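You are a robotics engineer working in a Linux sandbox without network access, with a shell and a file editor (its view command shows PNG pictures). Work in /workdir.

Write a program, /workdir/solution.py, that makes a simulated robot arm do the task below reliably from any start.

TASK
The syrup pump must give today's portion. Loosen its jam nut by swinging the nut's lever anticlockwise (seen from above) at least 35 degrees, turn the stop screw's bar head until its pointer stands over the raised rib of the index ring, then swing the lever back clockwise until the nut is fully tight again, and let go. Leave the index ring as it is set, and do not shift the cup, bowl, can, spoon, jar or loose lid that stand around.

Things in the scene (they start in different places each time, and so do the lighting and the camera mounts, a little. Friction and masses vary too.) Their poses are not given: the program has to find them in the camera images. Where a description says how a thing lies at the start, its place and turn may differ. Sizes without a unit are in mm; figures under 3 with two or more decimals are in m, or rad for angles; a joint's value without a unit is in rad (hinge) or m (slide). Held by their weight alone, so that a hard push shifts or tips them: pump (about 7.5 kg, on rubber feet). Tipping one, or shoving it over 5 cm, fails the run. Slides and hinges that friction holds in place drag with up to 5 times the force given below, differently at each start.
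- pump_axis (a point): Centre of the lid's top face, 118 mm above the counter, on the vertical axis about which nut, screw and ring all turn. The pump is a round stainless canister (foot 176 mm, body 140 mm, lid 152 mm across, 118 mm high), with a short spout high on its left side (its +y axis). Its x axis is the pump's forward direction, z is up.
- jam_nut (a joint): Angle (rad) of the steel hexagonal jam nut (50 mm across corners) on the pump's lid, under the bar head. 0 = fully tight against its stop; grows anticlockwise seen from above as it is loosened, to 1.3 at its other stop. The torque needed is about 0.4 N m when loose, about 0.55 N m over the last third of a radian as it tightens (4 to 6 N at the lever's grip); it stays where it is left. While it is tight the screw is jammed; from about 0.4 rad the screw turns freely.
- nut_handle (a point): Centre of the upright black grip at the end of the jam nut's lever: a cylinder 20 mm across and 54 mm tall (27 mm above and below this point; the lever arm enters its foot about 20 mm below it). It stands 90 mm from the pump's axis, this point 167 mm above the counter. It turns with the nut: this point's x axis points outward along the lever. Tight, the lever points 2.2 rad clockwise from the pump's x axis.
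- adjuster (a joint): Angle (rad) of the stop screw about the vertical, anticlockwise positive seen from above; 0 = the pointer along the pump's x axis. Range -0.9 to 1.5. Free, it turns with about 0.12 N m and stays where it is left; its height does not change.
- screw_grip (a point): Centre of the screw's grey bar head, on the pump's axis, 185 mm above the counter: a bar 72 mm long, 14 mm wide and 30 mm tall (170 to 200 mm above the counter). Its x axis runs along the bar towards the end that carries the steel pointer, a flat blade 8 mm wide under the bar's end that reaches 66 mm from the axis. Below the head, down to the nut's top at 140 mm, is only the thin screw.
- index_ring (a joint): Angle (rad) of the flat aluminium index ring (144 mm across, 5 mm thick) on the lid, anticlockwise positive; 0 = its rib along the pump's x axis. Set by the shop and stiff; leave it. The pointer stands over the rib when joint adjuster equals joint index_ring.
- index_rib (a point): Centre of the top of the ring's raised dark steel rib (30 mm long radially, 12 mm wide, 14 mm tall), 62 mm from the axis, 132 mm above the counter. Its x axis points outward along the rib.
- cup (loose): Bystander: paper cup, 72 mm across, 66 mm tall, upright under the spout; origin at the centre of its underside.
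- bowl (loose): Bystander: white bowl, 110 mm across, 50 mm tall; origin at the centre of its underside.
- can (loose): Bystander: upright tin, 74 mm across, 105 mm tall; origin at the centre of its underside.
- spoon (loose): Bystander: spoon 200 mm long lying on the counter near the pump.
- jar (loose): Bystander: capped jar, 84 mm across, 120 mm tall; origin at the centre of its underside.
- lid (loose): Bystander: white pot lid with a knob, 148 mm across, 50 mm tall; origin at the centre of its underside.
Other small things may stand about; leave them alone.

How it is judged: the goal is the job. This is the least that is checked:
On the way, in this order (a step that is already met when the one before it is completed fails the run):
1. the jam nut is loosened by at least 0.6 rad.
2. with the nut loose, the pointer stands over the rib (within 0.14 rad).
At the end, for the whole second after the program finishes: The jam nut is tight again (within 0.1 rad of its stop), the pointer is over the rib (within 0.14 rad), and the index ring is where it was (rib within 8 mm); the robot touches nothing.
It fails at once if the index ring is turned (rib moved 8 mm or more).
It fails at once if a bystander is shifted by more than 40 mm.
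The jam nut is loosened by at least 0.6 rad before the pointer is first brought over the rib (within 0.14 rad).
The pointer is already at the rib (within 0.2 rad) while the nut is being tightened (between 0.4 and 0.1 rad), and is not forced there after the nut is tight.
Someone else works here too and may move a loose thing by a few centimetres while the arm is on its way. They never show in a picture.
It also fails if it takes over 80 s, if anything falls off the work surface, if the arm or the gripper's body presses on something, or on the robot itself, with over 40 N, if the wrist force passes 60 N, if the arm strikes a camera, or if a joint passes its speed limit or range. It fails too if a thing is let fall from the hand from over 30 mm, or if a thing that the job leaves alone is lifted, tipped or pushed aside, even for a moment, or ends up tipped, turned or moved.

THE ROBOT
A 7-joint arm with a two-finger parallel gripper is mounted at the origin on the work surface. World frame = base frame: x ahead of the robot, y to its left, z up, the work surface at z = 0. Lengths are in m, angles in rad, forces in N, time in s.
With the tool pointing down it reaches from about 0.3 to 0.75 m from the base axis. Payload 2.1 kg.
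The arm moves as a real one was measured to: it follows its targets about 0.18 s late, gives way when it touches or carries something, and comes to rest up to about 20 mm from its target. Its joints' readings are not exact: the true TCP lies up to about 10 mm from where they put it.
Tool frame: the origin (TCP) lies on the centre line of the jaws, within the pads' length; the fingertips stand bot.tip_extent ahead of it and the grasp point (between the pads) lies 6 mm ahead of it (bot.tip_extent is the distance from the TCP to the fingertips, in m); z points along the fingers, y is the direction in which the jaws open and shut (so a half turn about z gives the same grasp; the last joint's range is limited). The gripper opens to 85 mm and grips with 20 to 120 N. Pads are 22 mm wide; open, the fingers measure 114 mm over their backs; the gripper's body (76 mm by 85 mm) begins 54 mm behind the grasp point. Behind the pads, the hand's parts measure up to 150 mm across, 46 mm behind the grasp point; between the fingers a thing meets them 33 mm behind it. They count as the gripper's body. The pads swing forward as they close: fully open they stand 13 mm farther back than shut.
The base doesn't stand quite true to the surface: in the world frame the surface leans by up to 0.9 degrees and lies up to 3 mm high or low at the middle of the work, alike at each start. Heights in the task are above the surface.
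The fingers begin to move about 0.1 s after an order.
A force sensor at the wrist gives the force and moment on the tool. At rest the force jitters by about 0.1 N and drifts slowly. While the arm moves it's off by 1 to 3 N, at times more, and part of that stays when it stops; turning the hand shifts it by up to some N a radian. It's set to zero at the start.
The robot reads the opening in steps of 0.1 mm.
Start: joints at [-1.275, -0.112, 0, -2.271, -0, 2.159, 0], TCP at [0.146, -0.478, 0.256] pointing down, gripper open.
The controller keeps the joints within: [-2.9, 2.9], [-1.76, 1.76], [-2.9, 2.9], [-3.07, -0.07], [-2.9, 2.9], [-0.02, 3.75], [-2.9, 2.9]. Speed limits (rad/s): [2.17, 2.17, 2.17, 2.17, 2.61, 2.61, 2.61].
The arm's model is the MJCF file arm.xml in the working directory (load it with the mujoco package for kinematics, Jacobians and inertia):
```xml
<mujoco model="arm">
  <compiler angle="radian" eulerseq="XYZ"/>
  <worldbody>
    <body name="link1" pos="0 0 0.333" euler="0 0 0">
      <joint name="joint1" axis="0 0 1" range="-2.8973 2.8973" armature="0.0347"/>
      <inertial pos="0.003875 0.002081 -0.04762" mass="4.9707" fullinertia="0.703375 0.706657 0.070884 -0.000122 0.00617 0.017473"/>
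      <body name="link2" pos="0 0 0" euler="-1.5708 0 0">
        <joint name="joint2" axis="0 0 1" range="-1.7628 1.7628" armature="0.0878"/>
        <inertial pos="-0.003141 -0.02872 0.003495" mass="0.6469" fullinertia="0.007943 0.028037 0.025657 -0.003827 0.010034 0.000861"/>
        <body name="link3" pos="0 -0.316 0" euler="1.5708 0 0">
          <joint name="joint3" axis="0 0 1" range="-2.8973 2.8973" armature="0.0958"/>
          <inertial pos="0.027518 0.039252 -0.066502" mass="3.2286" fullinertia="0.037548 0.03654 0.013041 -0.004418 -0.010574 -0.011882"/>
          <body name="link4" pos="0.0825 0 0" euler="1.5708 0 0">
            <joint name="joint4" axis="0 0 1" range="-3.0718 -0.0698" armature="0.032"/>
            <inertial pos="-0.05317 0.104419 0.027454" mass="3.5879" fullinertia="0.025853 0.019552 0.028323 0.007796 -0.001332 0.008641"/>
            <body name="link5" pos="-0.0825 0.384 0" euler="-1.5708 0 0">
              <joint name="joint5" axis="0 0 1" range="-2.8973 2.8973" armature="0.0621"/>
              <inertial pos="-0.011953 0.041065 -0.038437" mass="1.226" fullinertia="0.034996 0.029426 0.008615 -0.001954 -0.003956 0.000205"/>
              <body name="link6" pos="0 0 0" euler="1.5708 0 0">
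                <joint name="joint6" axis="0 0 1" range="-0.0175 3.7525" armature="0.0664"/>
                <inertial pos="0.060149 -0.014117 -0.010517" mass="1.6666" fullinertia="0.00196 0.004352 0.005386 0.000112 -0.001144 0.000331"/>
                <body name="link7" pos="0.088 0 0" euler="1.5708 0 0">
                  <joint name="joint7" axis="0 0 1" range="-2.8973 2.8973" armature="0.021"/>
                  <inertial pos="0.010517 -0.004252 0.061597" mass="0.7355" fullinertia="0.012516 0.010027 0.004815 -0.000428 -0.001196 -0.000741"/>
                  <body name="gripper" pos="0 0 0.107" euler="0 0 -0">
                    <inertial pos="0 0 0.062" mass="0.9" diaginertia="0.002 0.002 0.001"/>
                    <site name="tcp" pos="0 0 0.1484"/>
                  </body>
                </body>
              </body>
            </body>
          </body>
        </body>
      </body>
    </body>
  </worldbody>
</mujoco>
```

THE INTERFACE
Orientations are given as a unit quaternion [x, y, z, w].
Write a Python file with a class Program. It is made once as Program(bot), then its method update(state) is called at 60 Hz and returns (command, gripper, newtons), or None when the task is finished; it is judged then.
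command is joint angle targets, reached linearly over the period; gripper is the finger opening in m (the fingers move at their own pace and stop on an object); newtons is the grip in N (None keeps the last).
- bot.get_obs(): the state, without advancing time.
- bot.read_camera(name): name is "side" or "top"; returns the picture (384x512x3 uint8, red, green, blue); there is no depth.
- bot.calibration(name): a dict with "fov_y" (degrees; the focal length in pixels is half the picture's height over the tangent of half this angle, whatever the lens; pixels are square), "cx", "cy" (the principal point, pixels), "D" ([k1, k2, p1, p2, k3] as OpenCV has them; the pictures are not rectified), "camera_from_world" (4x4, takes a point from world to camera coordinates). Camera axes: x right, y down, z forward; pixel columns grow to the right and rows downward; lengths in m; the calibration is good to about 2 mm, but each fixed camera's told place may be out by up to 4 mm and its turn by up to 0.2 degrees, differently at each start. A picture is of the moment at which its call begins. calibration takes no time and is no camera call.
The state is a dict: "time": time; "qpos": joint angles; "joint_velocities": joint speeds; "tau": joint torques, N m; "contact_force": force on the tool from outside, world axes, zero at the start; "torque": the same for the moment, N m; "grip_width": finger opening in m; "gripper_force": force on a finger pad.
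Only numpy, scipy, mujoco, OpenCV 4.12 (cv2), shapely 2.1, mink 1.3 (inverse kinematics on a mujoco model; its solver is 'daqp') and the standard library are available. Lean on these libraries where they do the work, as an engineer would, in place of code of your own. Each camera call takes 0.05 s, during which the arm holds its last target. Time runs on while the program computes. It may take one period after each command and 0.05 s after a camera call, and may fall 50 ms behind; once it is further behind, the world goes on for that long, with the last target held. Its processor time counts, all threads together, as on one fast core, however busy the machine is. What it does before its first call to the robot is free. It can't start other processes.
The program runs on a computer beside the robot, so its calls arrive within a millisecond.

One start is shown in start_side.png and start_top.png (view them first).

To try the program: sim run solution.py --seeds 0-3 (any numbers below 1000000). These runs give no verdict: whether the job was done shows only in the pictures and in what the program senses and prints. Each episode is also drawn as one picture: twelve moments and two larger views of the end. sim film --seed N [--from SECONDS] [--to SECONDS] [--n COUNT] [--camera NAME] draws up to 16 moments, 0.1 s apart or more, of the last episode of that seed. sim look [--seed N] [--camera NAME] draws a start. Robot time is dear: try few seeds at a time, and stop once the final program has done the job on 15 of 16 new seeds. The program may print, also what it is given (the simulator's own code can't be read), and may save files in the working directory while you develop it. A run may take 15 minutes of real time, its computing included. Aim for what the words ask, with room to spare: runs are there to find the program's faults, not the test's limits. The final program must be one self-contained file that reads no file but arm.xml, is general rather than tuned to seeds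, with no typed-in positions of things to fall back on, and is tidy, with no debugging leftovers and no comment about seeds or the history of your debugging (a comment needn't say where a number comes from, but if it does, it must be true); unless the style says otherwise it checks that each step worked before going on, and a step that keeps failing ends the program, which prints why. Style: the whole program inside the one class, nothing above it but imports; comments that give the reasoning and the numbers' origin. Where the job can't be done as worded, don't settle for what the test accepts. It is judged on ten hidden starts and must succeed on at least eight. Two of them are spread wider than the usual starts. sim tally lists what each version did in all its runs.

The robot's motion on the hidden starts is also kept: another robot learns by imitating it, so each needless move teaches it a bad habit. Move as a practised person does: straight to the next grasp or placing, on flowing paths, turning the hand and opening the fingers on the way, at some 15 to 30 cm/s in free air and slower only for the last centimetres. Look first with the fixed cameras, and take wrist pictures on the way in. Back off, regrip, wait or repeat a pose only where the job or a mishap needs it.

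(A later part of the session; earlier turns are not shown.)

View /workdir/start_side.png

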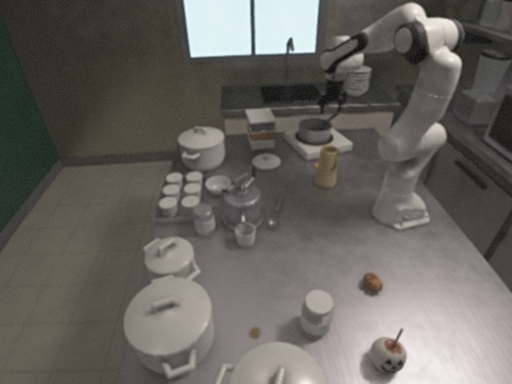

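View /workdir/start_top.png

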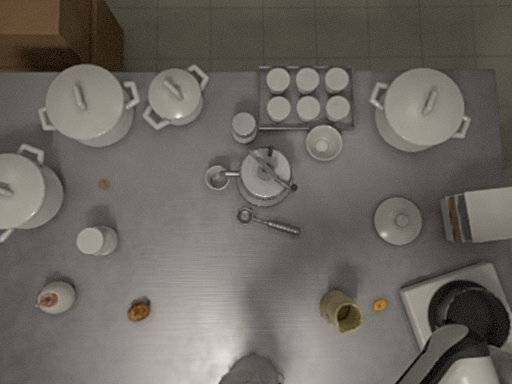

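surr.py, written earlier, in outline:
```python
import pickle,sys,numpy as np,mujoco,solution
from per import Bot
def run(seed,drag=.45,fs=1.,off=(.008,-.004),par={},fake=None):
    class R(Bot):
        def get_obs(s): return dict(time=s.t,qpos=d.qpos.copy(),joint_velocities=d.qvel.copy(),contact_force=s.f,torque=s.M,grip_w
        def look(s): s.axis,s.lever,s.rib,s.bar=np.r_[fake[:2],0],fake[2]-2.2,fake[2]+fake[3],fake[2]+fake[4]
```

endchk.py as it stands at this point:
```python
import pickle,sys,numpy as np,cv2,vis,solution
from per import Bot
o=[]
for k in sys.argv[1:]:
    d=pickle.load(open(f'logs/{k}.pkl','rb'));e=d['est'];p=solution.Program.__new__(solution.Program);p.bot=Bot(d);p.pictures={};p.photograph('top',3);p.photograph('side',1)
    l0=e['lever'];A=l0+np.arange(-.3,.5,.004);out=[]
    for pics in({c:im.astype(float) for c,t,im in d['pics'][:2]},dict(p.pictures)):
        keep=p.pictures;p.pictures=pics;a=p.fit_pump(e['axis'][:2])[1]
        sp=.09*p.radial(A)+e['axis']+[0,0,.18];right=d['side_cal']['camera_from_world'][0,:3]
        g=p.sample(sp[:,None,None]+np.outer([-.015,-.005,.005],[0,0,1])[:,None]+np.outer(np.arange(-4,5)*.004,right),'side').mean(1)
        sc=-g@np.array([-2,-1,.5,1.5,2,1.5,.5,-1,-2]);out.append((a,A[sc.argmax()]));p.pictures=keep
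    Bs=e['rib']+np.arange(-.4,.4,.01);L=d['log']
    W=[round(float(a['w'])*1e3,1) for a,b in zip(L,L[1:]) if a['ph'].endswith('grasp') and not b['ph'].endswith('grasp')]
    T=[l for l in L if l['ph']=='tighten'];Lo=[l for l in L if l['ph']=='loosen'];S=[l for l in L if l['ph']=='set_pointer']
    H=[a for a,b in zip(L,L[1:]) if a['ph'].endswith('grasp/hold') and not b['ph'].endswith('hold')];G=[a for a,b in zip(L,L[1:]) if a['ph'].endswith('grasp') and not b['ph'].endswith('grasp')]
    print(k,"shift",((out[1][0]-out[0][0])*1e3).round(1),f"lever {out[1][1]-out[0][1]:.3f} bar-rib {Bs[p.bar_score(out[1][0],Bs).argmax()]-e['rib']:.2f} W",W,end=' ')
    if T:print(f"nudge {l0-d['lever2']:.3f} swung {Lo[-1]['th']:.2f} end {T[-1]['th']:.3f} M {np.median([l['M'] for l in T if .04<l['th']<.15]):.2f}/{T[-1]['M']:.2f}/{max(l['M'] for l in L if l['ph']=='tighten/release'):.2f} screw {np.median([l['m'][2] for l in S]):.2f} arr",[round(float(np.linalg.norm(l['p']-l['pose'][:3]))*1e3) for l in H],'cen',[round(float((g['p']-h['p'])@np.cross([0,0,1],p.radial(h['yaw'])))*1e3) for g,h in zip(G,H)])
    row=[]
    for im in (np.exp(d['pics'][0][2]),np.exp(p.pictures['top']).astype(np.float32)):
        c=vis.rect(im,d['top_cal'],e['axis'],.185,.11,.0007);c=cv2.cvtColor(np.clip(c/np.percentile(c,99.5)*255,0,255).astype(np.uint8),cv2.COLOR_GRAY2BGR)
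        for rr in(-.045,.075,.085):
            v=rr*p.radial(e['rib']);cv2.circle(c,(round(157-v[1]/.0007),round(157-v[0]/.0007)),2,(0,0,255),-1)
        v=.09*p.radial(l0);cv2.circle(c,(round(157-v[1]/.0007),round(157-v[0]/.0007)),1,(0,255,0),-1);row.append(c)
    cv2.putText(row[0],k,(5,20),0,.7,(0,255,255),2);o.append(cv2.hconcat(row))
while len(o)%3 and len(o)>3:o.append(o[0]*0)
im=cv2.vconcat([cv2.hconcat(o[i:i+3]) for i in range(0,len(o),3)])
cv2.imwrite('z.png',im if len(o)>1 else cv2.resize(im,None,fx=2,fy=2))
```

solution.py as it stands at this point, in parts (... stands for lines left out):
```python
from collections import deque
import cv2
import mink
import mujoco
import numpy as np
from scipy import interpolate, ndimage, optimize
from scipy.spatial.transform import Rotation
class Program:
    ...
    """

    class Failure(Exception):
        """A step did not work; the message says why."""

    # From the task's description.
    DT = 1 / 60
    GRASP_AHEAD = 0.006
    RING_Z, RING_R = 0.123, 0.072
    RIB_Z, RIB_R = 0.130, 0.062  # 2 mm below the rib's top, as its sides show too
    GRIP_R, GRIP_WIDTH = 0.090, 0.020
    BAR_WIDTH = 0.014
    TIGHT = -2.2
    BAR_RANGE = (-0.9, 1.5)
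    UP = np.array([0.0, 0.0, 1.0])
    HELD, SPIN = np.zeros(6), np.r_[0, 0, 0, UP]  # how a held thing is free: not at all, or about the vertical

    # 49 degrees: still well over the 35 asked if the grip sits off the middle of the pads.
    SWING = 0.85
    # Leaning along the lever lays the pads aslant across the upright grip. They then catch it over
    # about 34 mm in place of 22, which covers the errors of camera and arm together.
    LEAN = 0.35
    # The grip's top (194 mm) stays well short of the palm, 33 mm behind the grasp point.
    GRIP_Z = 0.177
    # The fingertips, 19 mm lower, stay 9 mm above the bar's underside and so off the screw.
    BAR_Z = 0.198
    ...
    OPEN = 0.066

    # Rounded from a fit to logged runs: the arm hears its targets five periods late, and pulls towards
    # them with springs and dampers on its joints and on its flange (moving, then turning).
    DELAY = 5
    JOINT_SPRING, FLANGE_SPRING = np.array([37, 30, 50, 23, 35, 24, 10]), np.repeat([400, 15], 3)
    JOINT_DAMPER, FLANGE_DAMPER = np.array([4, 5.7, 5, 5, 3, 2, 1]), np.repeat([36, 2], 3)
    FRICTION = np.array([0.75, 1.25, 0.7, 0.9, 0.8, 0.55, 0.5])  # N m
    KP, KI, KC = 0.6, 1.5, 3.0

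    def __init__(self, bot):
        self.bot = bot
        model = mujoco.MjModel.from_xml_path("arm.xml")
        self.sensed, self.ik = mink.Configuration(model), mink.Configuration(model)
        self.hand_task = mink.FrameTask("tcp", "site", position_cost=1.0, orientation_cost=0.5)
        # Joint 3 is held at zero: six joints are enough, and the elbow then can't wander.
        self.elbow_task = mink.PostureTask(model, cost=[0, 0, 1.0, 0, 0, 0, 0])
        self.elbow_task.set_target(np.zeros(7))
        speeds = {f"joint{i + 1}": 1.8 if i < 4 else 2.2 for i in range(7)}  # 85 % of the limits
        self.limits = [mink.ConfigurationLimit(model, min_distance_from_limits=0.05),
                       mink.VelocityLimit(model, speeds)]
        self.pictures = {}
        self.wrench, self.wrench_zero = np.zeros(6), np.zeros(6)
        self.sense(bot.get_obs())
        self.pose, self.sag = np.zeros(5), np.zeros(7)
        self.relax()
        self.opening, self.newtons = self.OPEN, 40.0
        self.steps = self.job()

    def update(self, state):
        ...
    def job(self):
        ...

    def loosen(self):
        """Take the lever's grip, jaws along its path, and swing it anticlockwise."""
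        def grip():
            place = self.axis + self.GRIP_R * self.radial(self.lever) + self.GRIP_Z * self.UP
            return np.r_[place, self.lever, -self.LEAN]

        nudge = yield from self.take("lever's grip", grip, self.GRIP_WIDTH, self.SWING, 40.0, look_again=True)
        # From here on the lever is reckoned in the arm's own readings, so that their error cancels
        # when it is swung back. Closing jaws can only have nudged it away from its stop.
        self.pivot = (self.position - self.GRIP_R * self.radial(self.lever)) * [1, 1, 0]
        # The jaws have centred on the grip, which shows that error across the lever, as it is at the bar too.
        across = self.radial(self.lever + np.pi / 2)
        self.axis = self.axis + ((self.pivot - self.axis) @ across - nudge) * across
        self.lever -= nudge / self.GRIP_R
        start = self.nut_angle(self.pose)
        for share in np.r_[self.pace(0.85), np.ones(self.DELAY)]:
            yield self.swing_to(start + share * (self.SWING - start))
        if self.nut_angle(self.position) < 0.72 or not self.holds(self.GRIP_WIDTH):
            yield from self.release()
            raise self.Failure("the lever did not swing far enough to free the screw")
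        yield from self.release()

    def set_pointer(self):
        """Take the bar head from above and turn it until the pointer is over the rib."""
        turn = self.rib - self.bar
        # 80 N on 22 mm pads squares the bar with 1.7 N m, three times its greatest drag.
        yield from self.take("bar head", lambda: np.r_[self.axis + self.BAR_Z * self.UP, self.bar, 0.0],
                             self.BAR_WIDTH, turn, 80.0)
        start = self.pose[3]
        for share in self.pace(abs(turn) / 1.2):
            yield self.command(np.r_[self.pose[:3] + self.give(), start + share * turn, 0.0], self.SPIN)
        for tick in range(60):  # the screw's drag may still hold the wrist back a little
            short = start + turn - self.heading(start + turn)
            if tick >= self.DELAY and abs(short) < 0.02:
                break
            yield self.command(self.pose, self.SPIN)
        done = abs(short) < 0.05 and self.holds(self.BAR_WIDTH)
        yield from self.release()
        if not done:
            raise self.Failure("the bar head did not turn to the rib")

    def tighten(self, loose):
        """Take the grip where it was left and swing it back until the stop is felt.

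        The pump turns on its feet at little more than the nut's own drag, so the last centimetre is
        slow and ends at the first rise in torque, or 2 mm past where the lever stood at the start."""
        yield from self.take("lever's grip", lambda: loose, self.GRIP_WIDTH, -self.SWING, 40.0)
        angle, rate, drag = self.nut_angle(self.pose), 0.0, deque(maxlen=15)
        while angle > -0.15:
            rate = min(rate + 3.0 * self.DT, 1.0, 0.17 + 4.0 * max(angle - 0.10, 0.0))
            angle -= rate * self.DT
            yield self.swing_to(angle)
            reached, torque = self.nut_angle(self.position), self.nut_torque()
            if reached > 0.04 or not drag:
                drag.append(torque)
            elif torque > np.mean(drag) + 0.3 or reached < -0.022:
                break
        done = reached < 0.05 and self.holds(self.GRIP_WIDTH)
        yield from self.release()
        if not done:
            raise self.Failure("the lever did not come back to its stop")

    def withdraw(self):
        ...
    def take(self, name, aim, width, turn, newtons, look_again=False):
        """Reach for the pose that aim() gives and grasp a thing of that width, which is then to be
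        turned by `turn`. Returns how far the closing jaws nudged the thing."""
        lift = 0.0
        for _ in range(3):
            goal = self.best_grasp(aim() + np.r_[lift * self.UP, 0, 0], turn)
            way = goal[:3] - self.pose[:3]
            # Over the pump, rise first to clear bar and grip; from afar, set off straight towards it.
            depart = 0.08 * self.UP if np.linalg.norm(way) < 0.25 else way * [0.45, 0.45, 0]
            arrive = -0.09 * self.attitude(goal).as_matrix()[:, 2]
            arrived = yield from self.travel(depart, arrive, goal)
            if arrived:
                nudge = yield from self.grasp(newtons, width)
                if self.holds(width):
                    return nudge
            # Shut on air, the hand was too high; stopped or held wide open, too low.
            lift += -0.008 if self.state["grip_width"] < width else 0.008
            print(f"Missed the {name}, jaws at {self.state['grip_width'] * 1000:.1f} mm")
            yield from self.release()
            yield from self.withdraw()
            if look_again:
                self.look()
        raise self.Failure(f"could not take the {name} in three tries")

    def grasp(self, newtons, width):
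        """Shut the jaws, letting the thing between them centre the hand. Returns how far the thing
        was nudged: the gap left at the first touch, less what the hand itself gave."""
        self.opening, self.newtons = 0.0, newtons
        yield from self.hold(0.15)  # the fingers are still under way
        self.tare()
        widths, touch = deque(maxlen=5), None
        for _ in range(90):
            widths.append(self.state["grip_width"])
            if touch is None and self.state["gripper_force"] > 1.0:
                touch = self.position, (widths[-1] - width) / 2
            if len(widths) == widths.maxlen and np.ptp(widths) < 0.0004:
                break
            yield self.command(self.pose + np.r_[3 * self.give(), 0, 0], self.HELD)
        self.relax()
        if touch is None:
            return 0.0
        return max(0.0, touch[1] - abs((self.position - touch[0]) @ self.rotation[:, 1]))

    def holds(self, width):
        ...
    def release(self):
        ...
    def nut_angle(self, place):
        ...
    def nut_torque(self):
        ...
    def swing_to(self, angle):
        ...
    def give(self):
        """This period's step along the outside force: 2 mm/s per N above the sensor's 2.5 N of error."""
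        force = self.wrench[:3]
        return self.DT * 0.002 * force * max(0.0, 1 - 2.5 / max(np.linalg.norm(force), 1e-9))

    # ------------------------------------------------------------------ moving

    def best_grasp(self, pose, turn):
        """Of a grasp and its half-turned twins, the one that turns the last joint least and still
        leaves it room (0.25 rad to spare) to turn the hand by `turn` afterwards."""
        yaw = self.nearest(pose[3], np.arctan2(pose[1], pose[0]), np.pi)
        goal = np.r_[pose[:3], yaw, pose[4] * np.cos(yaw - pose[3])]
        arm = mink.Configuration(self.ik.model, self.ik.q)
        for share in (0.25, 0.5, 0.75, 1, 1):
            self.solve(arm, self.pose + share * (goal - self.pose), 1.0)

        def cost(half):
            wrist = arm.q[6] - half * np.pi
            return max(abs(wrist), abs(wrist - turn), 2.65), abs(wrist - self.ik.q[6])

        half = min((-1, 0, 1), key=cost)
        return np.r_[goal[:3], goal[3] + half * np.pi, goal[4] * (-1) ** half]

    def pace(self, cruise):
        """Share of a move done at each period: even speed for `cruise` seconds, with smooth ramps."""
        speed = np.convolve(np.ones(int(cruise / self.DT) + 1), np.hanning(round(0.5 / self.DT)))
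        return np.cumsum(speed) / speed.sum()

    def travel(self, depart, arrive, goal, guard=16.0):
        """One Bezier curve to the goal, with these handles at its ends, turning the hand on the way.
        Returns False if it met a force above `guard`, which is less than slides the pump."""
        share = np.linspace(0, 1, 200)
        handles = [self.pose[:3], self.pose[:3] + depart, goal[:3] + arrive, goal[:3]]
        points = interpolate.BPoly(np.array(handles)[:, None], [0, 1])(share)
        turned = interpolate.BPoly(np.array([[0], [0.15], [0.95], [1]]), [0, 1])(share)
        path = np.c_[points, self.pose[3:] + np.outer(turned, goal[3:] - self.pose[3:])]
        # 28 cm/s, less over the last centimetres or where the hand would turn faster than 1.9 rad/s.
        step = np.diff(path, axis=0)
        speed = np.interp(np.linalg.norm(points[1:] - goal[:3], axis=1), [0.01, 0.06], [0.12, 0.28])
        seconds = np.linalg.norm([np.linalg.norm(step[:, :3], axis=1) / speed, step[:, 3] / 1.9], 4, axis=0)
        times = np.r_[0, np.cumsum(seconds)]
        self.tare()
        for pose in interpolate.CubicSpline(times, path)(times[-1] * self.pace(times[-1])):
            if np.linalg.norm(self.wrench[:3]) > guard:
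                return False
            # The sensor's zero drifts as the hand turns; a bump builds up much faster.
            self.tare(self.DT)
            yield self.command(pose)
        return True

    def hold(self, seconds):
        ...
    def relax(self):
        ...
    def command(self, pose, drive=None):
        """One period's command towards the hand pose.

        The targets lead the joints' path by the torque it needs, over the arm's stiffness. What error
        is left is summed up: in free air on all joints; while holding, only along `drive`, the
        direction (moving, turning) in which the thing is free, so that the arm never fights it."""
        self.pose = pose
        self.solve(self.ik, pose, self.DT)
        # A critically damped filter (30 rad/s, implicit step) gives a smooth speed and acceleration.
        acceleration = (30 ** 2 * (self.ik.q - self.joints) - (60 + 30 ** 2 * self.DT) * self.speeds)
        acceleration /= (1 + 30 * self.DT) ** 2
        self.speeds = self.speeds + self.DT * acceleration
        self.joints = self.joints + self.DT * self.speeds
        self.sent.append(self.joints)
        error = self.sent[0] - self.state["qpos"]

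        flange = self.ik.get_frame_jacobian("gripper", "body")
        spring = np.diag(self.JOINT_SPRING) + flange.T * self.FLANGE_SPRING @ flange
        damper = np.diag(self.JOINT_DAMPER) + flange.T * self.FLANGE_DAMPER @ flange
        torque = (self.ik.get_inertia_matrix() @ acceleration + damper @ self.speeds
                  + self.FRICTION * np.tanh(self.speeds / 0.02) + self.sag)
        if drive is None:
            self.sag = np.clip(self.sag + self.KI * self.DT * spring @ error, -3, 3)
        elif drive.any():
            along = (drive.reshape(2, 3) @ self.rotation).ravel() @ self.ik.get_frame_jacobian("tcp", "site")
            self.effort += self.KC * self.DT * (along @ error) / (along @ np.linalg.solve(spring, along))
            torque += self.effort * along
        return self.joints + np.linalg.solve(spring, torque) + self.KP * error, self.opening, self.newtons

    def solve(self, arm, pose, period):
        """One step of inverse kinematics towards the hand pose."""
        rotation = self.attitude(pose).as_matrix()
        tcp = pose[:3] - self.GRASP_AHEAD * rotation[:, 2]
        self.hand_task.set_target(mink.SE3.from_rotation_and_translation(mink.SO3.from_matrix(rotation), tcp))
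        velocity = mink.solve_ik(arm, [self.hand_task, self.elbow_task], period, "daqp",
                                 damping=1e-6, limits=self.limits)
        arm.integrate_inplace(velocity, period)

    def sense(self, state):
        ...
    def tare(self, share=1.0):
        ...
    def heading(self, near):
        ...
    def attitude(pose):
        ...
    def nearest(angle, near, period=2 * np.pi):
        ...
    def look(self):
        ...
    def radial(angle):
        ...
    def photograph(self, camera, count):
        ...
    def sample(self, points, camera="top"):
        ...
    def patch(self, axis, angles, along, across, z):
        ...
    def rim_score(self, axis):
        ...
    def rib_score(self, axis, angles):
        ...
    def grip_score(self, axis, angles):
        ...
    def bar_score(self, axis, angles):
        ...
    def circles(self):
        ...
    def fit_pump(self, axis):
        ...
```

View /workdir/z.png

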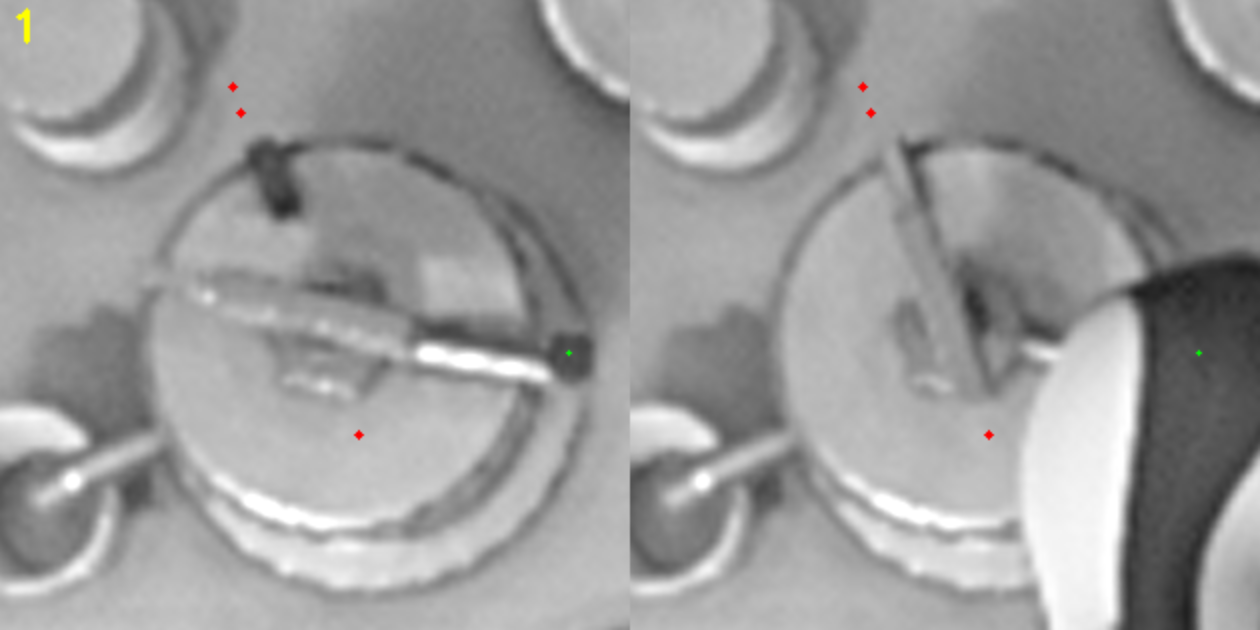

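```bash
cd /workdir; python - <<'E'
import pickle,numpy as np
np.set_printoptions(precision=2,suppress=True,linewidth=200)
for l in pickle.load(open('logs/2.pkl','rb'))['log']:
    if 6<l['t']<6.7 and round(l['t']*60)%4==0:print(round(l['t'],2),l['qd'],l['q'])
s=open('solution.py').read()
def rep(a,b):
    global s
    assert a in s,a
    s=s.replace(a,b)
def between(a,b,n):
    global s
    i=s.index(a);j=s.index(b,i);s=s[:i]+n+s[j:]
rep("    KP, KI, KC = 0.6, 1.5, 3.0\n","")
rep("self.KI *","1.5 *");rep("self.KC *","3.0 *");rep("self.KP * error","0.6 * error")
rep('''so that the arm never fights it."""''','''so that the arm never fights it.
        The gains are low because of the delay, with which stiffer feedback rings."""''')
rep("        acceleration = (30 ** 2 * (self.ik.q - self.joints) - (60 + 30 ** 2 * self.DT) * self.speeds)\n","        acceleration = 30 ** 2 * (self.ik.q - self.joints) - (2 * 30 + 30 ** 2 * self.DT) * self.speeds\n")
between("        angle, rate, drag =","        done = reached","""        angle, rate, past = self.nut_angle(self.pose), 0.0, deque(maxlen=12)
        while angle > -0.15:
            rate = min(rate + 3.0 * self.DT, 1.0, 0.13 + 4.0 * max(angle - 0.05, 0.0))
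            angle -= rate * self.DT
            yield self.swing_to(angle)
            reached, torque = self.nut_angle(self.position), self.nut_torque()
            past.append((reached, torque))
            # At the stop the hand stalls (under a third of its pace) while the torque climbs.
            if reached < 0.04 and len(past) == past.maxlen:
                stalled = past[-5][0] - reached < 4 * self.DT * rate / 3
                if (stalled and torque > past[0][1] + 0.15) or reached < -0.025:
                    break
""")
between("        The pump turns on its feet","        yield from self.take(\"lever's grip\", lambda: loose",'''        The pump turns on its feet at about twice the nut's drag, so the last millimetres are slow and
        end as soon as the stop is felt, or at the latest 2 mm past where the lever stood at the start."""
''')
between("        share = np.linspace(0, 1, 200)","        self.tare()\n        for pose in","""        share = np.linspace(0, 1, 30)
        handles = [self.pose[:3], self.pose[:3] + depart, goal[:3] + arrive, goal[:3]]
        points = interpolate.BPoly(np.array(handles)[:, None], [0, 1])(share)
        turned = interpolate.BPoly(np.array([[0], [0.15], [0.95], [1]]), [0, 1])(share)
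        path = np.c_[points, self.pose[3:] + np.outer(turned, goal[3:] - self.pose[3:])]
        # 28 cm/s, less over the last centimetres or where a joint would pass 65 % of its speed limit.
        speed = np.interp(np.linalg.norm(points[1:] - goal[:3], axis=1), [0.01, 0.06], [0.12, 0.28])
        arm = mink.Configuration(self.ik.model, self.ik.q)
        joints = [self.solve(arm, pose, 1.0) for pose in path]
        seconds = np.linalg.norm(np.c_[np.linalg.norm(np.diff(points, axis=0), axis=1) / speed,
                                       np.diff(joints, axis=0) / (0.65 * self.SPEED_LIMITS)], 6, axis=1)
        times = np.r_[0, np.cumsum(seconds)]
""")
rep("        arm.integrate_inplace(velocity, period)\n","        arm.integrate_inplace(velocity, period)\n        return arm.q\n")
rep("towards the hand pose.\"\"\"\n        rotation","towards the hand pose; returns the joint angles.\"\"\"\n        rotation")
rep("""{f"joint{i + 1}": 1.8 if i < 4 else 2.2 for i in range(7)}  # 85 % of the limits""","""{f"joint{i + 1}": 0.8 * limit for i, limit in enumerate(self.SPEED_LIMITS)}""")
rep("    GRASP_AHEAD = 0.006\n","    SPEED_LIMITS = np.repeat([2.17, 2.61], [4, 3])\n    GRASP_AHEAD = 0.006\n")
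rep("""    UP = np.array([0.0, 0.0, 1.0])
    HELD, SPIN = np.zeros(6), np.r_[0, 0, 0, UP]  # how a held thing is free: not at all, or about the vertical
""","""
    UP = np.array([0.0, 0.0, 1.0])
    HELD, SPIN = np.zeros(6), np.r_[0, 0, 0, UP]  # drive directions: none, and about the vertical
""")
open('solution.py','w').write(s)
w=open('wrap.txt').read().replace("k=len(os.listdir('logs'))","k='%03d_%03d'%tuple(np.round((s.est['axis'][:2]+[0,.3])*1e3))")
open('wrap.txt','w').write(w)
e=open('endchk.py').read().replace("Bs[p.bar_score(out[1][0],Bs).argmax()]","Bs[sum(np.abs(np.diff(p.patch(out[1][0],Bs,np.linspace(a_,b_,7),np.add.outer([-.007,.007],[-.0025,.0025]).ravel(),.195).mean(1),axis=1)[:,::2]).sum(1) for a_,b_ in((-.034,-.02),(.02,.034))).argmax()]")
open('endchk.py','w').write(e)
E
cat > sweep.py <<'E'
from surr import *
from multiprocessing import Pool
import itertools
def f(c):
    try:
        L=run(1,fake=c);q=np.array([l[7] for l in L]);v=np.array([l[8] for l in L]);np.set_printoptions(precision=1)
        return f"{c} {summ(L)} v {np.max(abs(v)/solution.Program.SPEED_LIMITS):.2f} q4 {q[:,3].min():.2f} q2 {q[:,1].min():.2f} q6 {q[:,5].max():.2f} q7 {abs(q[:,6]).max():.2f}"
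    except Exception as e:return f'{c} {e!r}'
C=[(x,y,ps,r,b) for (x,y) in((.40,-.08),(.40,.2),(.52,.06),(.66,-.05),(.66,.2)) for ps,r,b in((-.9,-.4,1.3),(-.4,0,.9),(.4,.3,.9),(.9,.6,-.5))]
print('\n'.join(Pool(4).map(f,C)))
E
python sweep.py
```

```text
6.07 [ 0.36 -0.73 -0.   -0.34 -0.38  0.23  1.75] [ 0.03  0.08 -0.   -2.13  0.34  2.11 -2.  ]
6.13 [ 0.47 -0.74  0.   -0.44 -0.52  0.36  2.14] [ 0.06  0.03 -0.   -2.16  0.3   2.13 -1.87]
6.2 [ 0.49 -0.63  0.   -0.46 -0.58  0.39  2.26] [ 0.09 -0.01 -0.   -2.19  0.27  2.16 -1.72]
6.27 [ 0.44 -0.43 -0.   -0.41 -0.6   0.33  2.24] [ 0.13 -0.05 -0.   -2.22  0.23  2.18 -1.57]
6.33 [ 0.38 -0.18 -0.   -0.3  -0.6   0.23  2.18] [ 0.15 -0.07 -0.   -2.24  0.19  2.2  -1.43]
6.4 [ 0.4   0.08 -0.   -0.16 -0.61  0.17  2.14] [ 0.18 -0.07 -0.   -2.26  0.15  2.21 -1.28]
6.47 [ 0.53  0.3  -0.01  0.01 -0.69  0.14  2.1 ] [ 0.21 -0.06 -0.   -2.26  0.11  2.22 -1.14]
6.53 [ 0.63  0.35  0.02  0.03 -0.76  0.19  2.06] [ 0.25 -0.04 -0.   -2.26  0.06  2.23 -1.  ]
6.6 [ 0.35  0.29 -0.01 -0.   -0.36  0.22  1.06] [ 0.28 -0.02 -0.   -2.26  0.02  2.25 -0.89]
6.67 [ 0.12  0.2  -0.   -0.01 -0.09  0.18  0.33] [ 0.3   0.   -0.   -2.26  0.    2.26 -0.85]
Stopped: the lever did not come back to its stop
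Stopped: the lever did not come back to its stop
Missed the lever's grip, jaws at 66.0 mm
Stopped: the lever did not swing far enough to free the screw
Missed the bar head, jaws at 19.0 mm
Missed the bar head, jaws at 19.0 mm
Missed the bar head, jaws at 19.0 mm
Stopped: could not take the bar head in three tries
Stopped: the lever did not swing far enough to free the screw
(0.4, -0.08, -0.9, -0.4, 1.3) T13.7 trav rms 3.8 max 6.2 arrive [37.6  1.1  1.7] Fmax 18.5 Mmax 0.97 th 1.004 0.000 yaw -0.003 v 0.65 q4 -3.04 q2 -1.04 q6 2.69 q7 2.80
(0.4, -0.08, -0.4, 0, 0.9) T13.0 trav rms 3.5 max 5.9 arrive [0.8 0.7 2.4] Fmax 12.7 Mmax 0.84 th 0.799 0.000 yaw -0.005 v 0.65 q4 -2.97 q2 -0.81 q6 2.52 q7 2.22
(0.4, -0.08, 0.4, 0.3, 0.9) T13.0 trav rms 3.4 max 7.3 arrive [0.6 0.5 0.4] Fmax 13.6 Mmax 0.83 th 0.844 0.000 yaw -0.005 v 0.64 q4 -2.60 q2 -0.33 q6 2.32 q7 2.24
(0.4, -0.08, 0.9, 0.6, -0.5) T13.5 trav rms 3.6 max 8.3 arrive [0.8 1.2 0.3] Fmax 14.7 Mmax 0.87 th 0.898 0.000 yaw 0.005 v 0.65 q4 -2.61 q2 -0.32 q6 2.33 q7 1.69
(0.4, 0.2, -0.9, -0.4, 1.3) T15.1 trav rms 3.4 max 5.9 arrive [1.1 0.7 0.8] Fmax 24.7 Mmax 0.83 th 0.891 0.000 yaw -0.003 v 0.86 q4 -3.04 q2 -1.17 q6 2.76 q7 1.77
(0.4, 0.2, -0.4, 0, 0.9) T13.6 trav rms 3.8 max 6.1 arrive [16.7  0.8  1.2] Fmax 17.6 Mmax 0.73 th 0.932 0.197 yaw -0.005 v 0.78 q4 -3.03 q2 -1.12 q6 2.81 q7 2.85
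(0.4, 0.2, 0.4, 0.3, 0.9) T13.8 trav rms 3.4 max 5.6 arrive [0.5 0.8 2. ] Fmax 12.1 Mmax 0.83 th 0.851 0.000 yaw -0.004 v 0.65 q4 -2.79 q2 -0.65 q6 2.51 q7 1.60
(0.4, 0.2, 0.9, 0.6, -0.5) T14.0 trav rms 3.7 max 8.6 arrive [0.4 1.2 0.6] Fmax 15.6 Mmax 0.84 th 0.873 0.000 yaw 0.004 v 0.64 q4 -2.65 q2 -0.53 q6 2.31 q7 2.58
(0.52, 0.06, -0.9, -0.4, 1.3) T14.0 trav rms 4.0 max 7.7 arrive [1.  0.8 1. ] Fmax 26.4 Mmax 0.67 th 0.789 0.349 yaw -0.003 v 0.82 q4 -2.91 q2 -0.75 q6 3.04 q7 2.85
(0.52, 0.06, -0.4, 0, 0.9) T13.7 trav rms 3.6 max 6.5 arrive [1.2 0.9 1.6] Fmax 12.9 Mmax 0.82 th 0.801 0.000 yaw -0.005 v 0.65 q4 -2.85 q2 -0.66 q6 2.77 q7 2.32
(0.52, 0.06, 0.4, 0.3, 0.9) T13.7 trav rms 3.4 max 7.0 arrive [0.5 0.7 0.7] Fmax 12.4 Mmax 0.85 th 0.848 0.000 yaw -0.005 v 0.65 q4 -2.46 q2 -0.30 q6 2.34 q7 2.54
(0.52, 0.06, 0.9, 0.6, -0.5) T14.2 trav rms 3.7 max 8.2 arrive [1.3 1.8 0.4] Fmax 15.8 Mmax 0.98 th 0.889 0.000 yaw 0.004 v 0.64 q4 -2.42 q2 -0.26 q6 2.28 q7 1.39
(0.66, -0.05, -0.9, -0.4, 1.3) T15.0 trav rms 3.9 max 7.4 arrive [1.1 1.6 1.5] Fmax 14.6 Mmax 0.68 th 0.779 0.054 yaw -0.003 v 0.67 q4 -2.58 q2 -0.37 q6 2.88 q7 2.85
(0.66, -0.05, -0.4, 0, 0.9) T13.9 trav rms 3.6 max 6.9 arrive [1.1 0.8 2.4] Fmax 12.7 Mmax 0.99 th 0.797 0.000 yaw -0.005 v 0.65 q4 -2.51 q2 -0.30 q6 2.64 q7 2.13
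(0.66, -0.05, 0.4, 0.3, 0.9) ValueError('max() iterable argument is empty')
(0.66, -0.05, 0.9, 0.6, -0.5) ValueError('max() iterable argument is empty')
(0.66, 0.2, -0.9, -0.4, 1.3) T16.0 trav rms 3.5 max 6.6 arrive [1.9 1.8 1.2] Fmax 13.0 Mmax 0.92 th 0.777 0.000 yaw -0.003 v 0.81 q4 -2.74 q2 -0.58 q6 2.82 q7 1.59
(0.66, 0.2, -0.4, 0, 0.9) T14.5 trav rms 3.7 max 6.7 arrive [1.2 1.1 1.4] Fmax 13.7 Mmax 0.93 th 0.796 0.000 yaw -0.005 v 0.64 q4 -2.70 q2 -0.53 q6 2.78 q7 2.75
(0.66, 0.2, 0.4, 0.3, 0.9) T14.4 trav rms 3.6 max 6.8 arrive [1.4 1.  0.9] Fmax 11.3 Mmax 0.97 th 0.848 0.000 yaw -0.005 v 0.63 q4 -2.60 q2 -0.41 q6 2.44 q7 2.17
(0.66, 0.2, 0.9, 0.6, -0.5) ValueError('max() iterable argument is empty')
```

```bash
cd /workdir; python - <<'E'
s=open('solution.py').read()
def rep(a,b):
    global s
    assert a in s,a
    s=s.replace(a,b)
def between(a,b,n):
    global s
    i=s.index(a);j=s.index(b,i);s=s[:i]+n+s[j:]
between("    def best_grasp","    def pace",'''    def best_grasp(self, pose, turn):
        """Of a grasp and its half-turned twins, the one that turns the last joint least and still
        leaves it room (0.25 rad to spare) to go `turn` round the pump's axis afterwards."""
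        yaw = self.nearest(pose[3], np.arctan2(pose[1], pose[0]) - turn / 2, np.pi)
        start = np.r_[pose[:3], yaw, pose[4] * np.cos(yaw - pose[3])]
        place = self.axis + Rotation.from_rotvec(turn * self.UP).apply(pose[:3] - self.axis)
        end = np.r_[place, yaw + turn, start[4]]
        arm, wrist = mink.Configuration(self.ik.model, self.ik.q), []
        for here, there in ((self.pose, start), (start, end)):
            for share in (0.25, 0.5, 0.75, 1, 1):
                self.solve(arm, here + share * (there - here), 1.0)
            wrist.append(arm.q[6])

        def cost(half):
            angles = np.array(wrist) - half * np.pi
            return max(*np.abs(angles), 2.65), abs(angles[0] - self.ik.q[6])

        half = min((-1, 0, 1), key=cost)
        return np.r_[pose[:3], yaw + half * np.pi, start[4] * (-1) ** half]

''')
between("        def grip():","        nudge = yield","")
rep('self.take("lever\'s grip", grip, self.GRIP_WIDTH, self.SWING, 40.0, look_again=True)','self.take("lever\'s grip", self.grip_pose, self.GRIP_WIDTH, self.SWING, 40.0,\n                                     look_again=True)')
rep("    def set_pointer(self):",'''    def grip_pose(self):
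        """The hand on the tight lever's grip. It leans less if the wrist, 0.36 m behind the grasp point
        in arm.xml, would leave the arm's reach (0.3 to 0.75 m) at either end of the swing."""
        outward = self.radial(self.lever + np.array([0.0, self.SWING]))
        for lean in np.linspace(self.LEAN, 0.0, 8):
            wrist = np.linalg.norm(self.axis + (self.GRIP_R + 0.36 * np.sin(lean)) * outward, axis=1)
            if 0.30 < wrist.min() and wrist.max() < 0.75:
                break
        return np.r_[self.axis + self.GRIP_R * outward[0] + self.GRIP_Z * self.UP, self.lever, -lean]

    def set_pointer(self):''')
open('solution.py','w').write(s)
E
python sweep.py
```

```text
(0.4, -0.08, -0.9, -0.4, 1.3) T14.3 trav rms 3.2 max 5.9 arrive [1.2 1.2 0.6] Fmax 17.7 Mmax 0.85 th 0.763 0.000 yaw -0.003 v 0.65 q4 -2.95 q2 -0.91 q6 2.40 q7 1.38
(0.4, -0.08, -0.4, 0, 0.9) T13.0 trav rms 3.5 max 5.9 arrive [0.6 0.7 2.2] Fmax 13.0 Mmax 0.84 th 0.803 0.000 yaw -0.005 v 0.65 q4 -2.94 q2 -0.78 q6 2.50 q7 2.11
(0.4, -0.08, 0.4, 0.3, 0.9) T13.0 trav rms 3.4 max 7.3 arrive [0.6 0.5 0.4] Fmax 13.6 Mmax 0.83 th 0.844 0.000 yaw -0.005 v 0.64 q4 -2.60 q2 -0.33 q6 2.32 q7 2.24
(0.4, -0.08, 0.9, 0.6, -0.5) T13.5 trav rms 3.6 max 8.3 arrive [0.8 1.2 0.3] Fmax 14.7 Mmax 0.87 th 0.898 0.000 yaw 0.005 v 0.65 q4 -2.61 q2 -0.32 q6 2.33 q7 1.69
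(0.4, 0.2, -0.9, -0.4, 1.3) T15.5 trav rms 3.4 max 5.7 arrive [1.  1.  0.9] Fmax 14.2 Mmax 0.97 th 0.785 0.000 yaw -0.003 v 0.68 q4 -3.02 q2 -1.13 q6 2.61 q7 1.77
(0.4, 0.2, -0.4, 0, 0.9) T14.6 trav rms 3.3 max 5.6 arrive [0.8 0.8 1. ] Fmax 17.9 Mmax 0.99 th 0.801 0.000 yaw -0.005 v 0.65 q4 -2.99 q2 -1.03 q6 2.54 q7 1.33
(0.4, 0.2, 0.4, 0.3, 0.9) T13.8 trav rms 3.4 max 5.6 arrive [0.5 0.8 2. ] Fmax 12.1 Mmax 0.83 th 0.851 0.000 yaw -0.004 v 0.65 q4 -2.79 q2 -0.65 q6 2.51 q7 1.60
(0.4, 0.2, 0.9, 0.6, -0.5) T14.0 trav rms 3.7 max 8.6 arrive [0.4 1.2 0.6] Fmax 15.6 Mmax 0.84 th 0.873 0.000 yaw 0.004 v 0.64 q4 -2.65 q2 -0.53 q6 2.31 q7 2.58
(0.52, 0.06, -0.9, -0.4, 1.3) T15.2 trav rms 3.3 max 6.5 arrive [1.  0.8 0.3] Fmax 15.4 Mmax 0.82 th 0.785 0.000 yaw -0.003 v 0.82 q4 -2.90 q2 -0.75 q6 2.88 q7 1.44
(0.52, 0.06, -0.4, 0, 0.9) T13.7 trav rms 3.6 max 6.5 arrive [1.2 0.9 1.6] Fmax 12.9 Mmax 0.82 th 0.801 0.000 yaw -0.005 v 0.65 q4 -2.85 q2 -0.66 q6 2.77 q7 2.32
(0.52, 0.06, 0.4, 0.3, 0.9) T13.7 trav rms 3.4 max 7.0 arrive [0.5 0.7 0.7] Fmax 12.4 Mmax 0.85 th 0.848 0.000 yaw -0.005 v 0.65 q4 -2.46 q2 -0.30 q6 2.34 q7 2.54
(0.52, 0.06, 0.9, 0.6, -0.5) T14.2 trav rms 3.7 max 8.2 arrive [1.3 1.8 0.4] Fmax 15.8 Mmax 0.98 th 0.889 0.000 yaw 0.004 v 0.64 q4 -2.42 q2 -0.26 q6 2.28 q7 1.39
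(0.66, -0.05, -0.9, -0.4, 1.3) T15.4 trav rms 3.4 max 6.9 arrive [1.1 1.6 0.7] Fmax 14.6 Mmax 0.95 th 0.780 0.000 yaw -0.003 v 0.67 q4 -2.58 q2 -0.37 q6 2.83 q7 1.52
(0.66, -0.05, -0.4, 0, 0.9) T13.9 trav rms 3.6 max 6.9 arrive [1.1 0.8 2.4] Fmax 12.7 Mmax 0.99 th 0.797 0.000 yaw -0.005 v 0.65 q4 -2.51 q2 -0.30 q6 2.64 q7 2.13
(0.66, -0.05, 0.4, 0.3, 0.9) T13.7 trav rms 3.4 max 6.5 arrive [0.8 1.4 0.9] Fmax 11.9 Mmax 0.97 th 0.850 0.000 yaw -0.005 v 0.65 q4 -2.33 q2 -0.17 q6 2.19 q7 2.36
(0.66, -0.05, 0.9, 0.6, -0.5) T14.2 trav rms 3.6 max 6.7 arrive [0.9 1.6 0.9] Fmax 18.9 Mmax 0.83 th 0.887 0.000 yaw 0.004 v 0.65 q4 -2.33 q2 -0.16 q6 2.16 q7 1.57
(0.66, 0.2, -0.9, -0.4, 1.3) T16.0 trav rms 3.5 max 6.6 arrive [1.9 1.8 1.2] Fmax 13.0 Mmax 0.92 th 0.777 0.000 yaw -0.003 v 0.81 q4 -2.74 q2 -0.58 q6 2.82 q7 1.59
(0.66, 0.2, -0.4, 0, 0.9) T14.5 trav rms 3.7 max 6.7 arrive [1.2 1.1 1.4] Fmax 13.7 Mmax 0.93 th 0.796 0.000 yaw -0.005 v 0.64 q4 -2.70 q2 -0.53 q6 2.78 q7 2.75
(0.66, 0.2, 0.4, 0.3, 0.9) T14.3 trav rms 3.5 max 6.7 arrive [1.  1.2 1.4] Fmax 12.8 Mmax 0.97 th 0.849 0.000 yaw -0.005 v 0.65 q4 -2.55 q2 -0.38 q6 2.29 q7 2.10
(0.66, 0.2, 0.9, 0.6, -0.5) T14.5 trav rms 3.9 max 8.6 arrive [1.  1.9 1.2] Fmax 33.6 Mmax 0.86 th 0.885 0.000 yaw 0.004 v 0.64 q4 -2.49 q2 -0.32 q6 2.17 q7 2.47
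```

```bash
cd /workdir; sed -i 's/SWING = 0.85/SWING = 0.9/; s/# 49 degrees/# 52 degrees/; s/self.position) < 0.72/self.position) < 0.77/; s/self.pace(0.85)/self.pace(0.9)/' solution.py
python - <<'E'
from surr import *
for c in((0.66, 0.2, 0.9, 0.6, -0.5),(.52,.06,-.9,-.4,1.3)):
    L=run(1,fake=c);l=max(L,key=lambda l:np.linalg.norm(l[4]));print(l[:6]);l=max(L,key=lambda l:np.max(abs(l[8])/solution.Program.SPEED_LIMITS));print(l[:2],l[8])
E
rm logs/*; cat solution.py wrap.txt > dev.py; sim run dev.py --seeds 5-10 | grep -v drawn; python endchk.py $(ls logs | sed 's/.pkl//')
```

View /workdir/z.png

```text
(3.1999999999999935, 'loosen/take/travel', array([-4.2, -3. ,  0.7]), array([-13.4, -14.8,  15.2]), array([32.4,  9. ,  0. ]), 0)
(9.966666666666741, 'tighten/take/travel') [-0.1  0.3  0.   0.7  0.  -0.4 -1.7]
(3.299999999999993, 'loosen/take/grasp', array([0.6, 2.7, 0.4]), array([-0.8, -0.5, -0.3]), array([  0.5, -15.4,  -0. ]), 0)
(4.133333333333324, 'loosen') [-0.4  0.2  0.   0.3  1.  -0.4 -2.1]
seed 5: ran (16.05 s, 0.2 s of it while the program computed)
  peaks (forces smoothed over 0.04 s; joint_speed as a share of its limit): {'wrist_N': 11.36, 'joint_speed': 0.65}
  printed:
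    log 583_377
seed 6: ran (15.88 s, 0.2 s of it while the program computed)
  peaks (forces smoothed over 0.04 s; joint_speed as a share of its limit): {'wrist_N': 11.61, 'joint_speed': 0.65}
  printed:
    log 541_344
seed 7: ran (15.88 s, 0.2 s of it while the program computed)
  peaks (forces smoothed over 0.04 s; joint_speed as a share of its limit): {'wrist_N': 13.68, 'joint_speed': 0.65}
  printed:
    log 499_386
seed 8: ran (16.33 s, 0.2 s of it while the program computed)
  peaks (forces smoothed over 0.04 s; joint_speed as a share of its limit): {'wrist_N': 14.5, 'joint_speed': 0.65}
  printed:
    log 458_403
seed 9: ran (16.23 s, 0.15 s of it while the program computed)
  peaks (forces smoothed over 0.04 s; joint_speed as a share of its limit): {'wrist_N': 11.18, 'joint_speed': 0.65}
  printed:
    log 586_388
seed 10: ran (16.12 s, 0.15 s of it while the program computed)
  peaks (forces smoothed over 0.04 s; joint_speed as a share of its limit): {'wrist_N': 12.21, 'joint_speed': 0.66}
  printed:
    log 497_416
6 run
458_403 shift [-0.4  0. ] lever 0.000 bar-rib 0.00 W [19.0, 12.5, 19.0] nudge 0.001 swung 0.89 end -0.011 M 0.46/0.80/1.18 screw 0.15 arr [0, 1, 2] cen [7, -1, 0]
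497_416 shift [-0.1  0.1] lever 0.012 bar-rib 0.05 W [18.9, 12.7, 18.9] nudge 0.001 swung 0.92 end -0.010 M 0.79/1.03/1.35 screw 0.50 arr [1, 1, 2] cen [-9, -1, 0]
499_386 shift [ 0.3 -0.1] lever -0.004 bar-rib -0.04 W [19.0, 12.5, 19.0] nudge 0.000 swung 0.92 end -0.012 M 0.87/1.15/1.36 screw 0.55 arr [1, 1, 2] cen [-9, 4, 0]
541_344 shift [ 0.1 -0.1] lever 0.000 bar-rib 0.00 W [19.0, 12.9, 19.0] nudge 0.000 swung 0.90 end -0.011 M 1.20/1.54/1.91 screw 0.06 arr [1, 1, 2] cen [-7, -3, 0]
583_377 shift [0.1 0.4] lever 0.004 bar-rib -0.03 W [19.0, 12.8, 19.0] nudge 0.000 swung 0.90 end -0.012 M 0.89/1.13/1.35 screw 0.51 arr [1, 1, 2] cen [-7, -1, 0]
586_388 shift [0. 0.] lever 0.008 bar-rib 0.07 W [19.0, 13.0, 19.1] nudge 0.000 swung 0.90 end -0.012 M 0.75/1.19/1.35 screw 0.16 arr [1, 1, 2] cen [-8, -1, 0]
```

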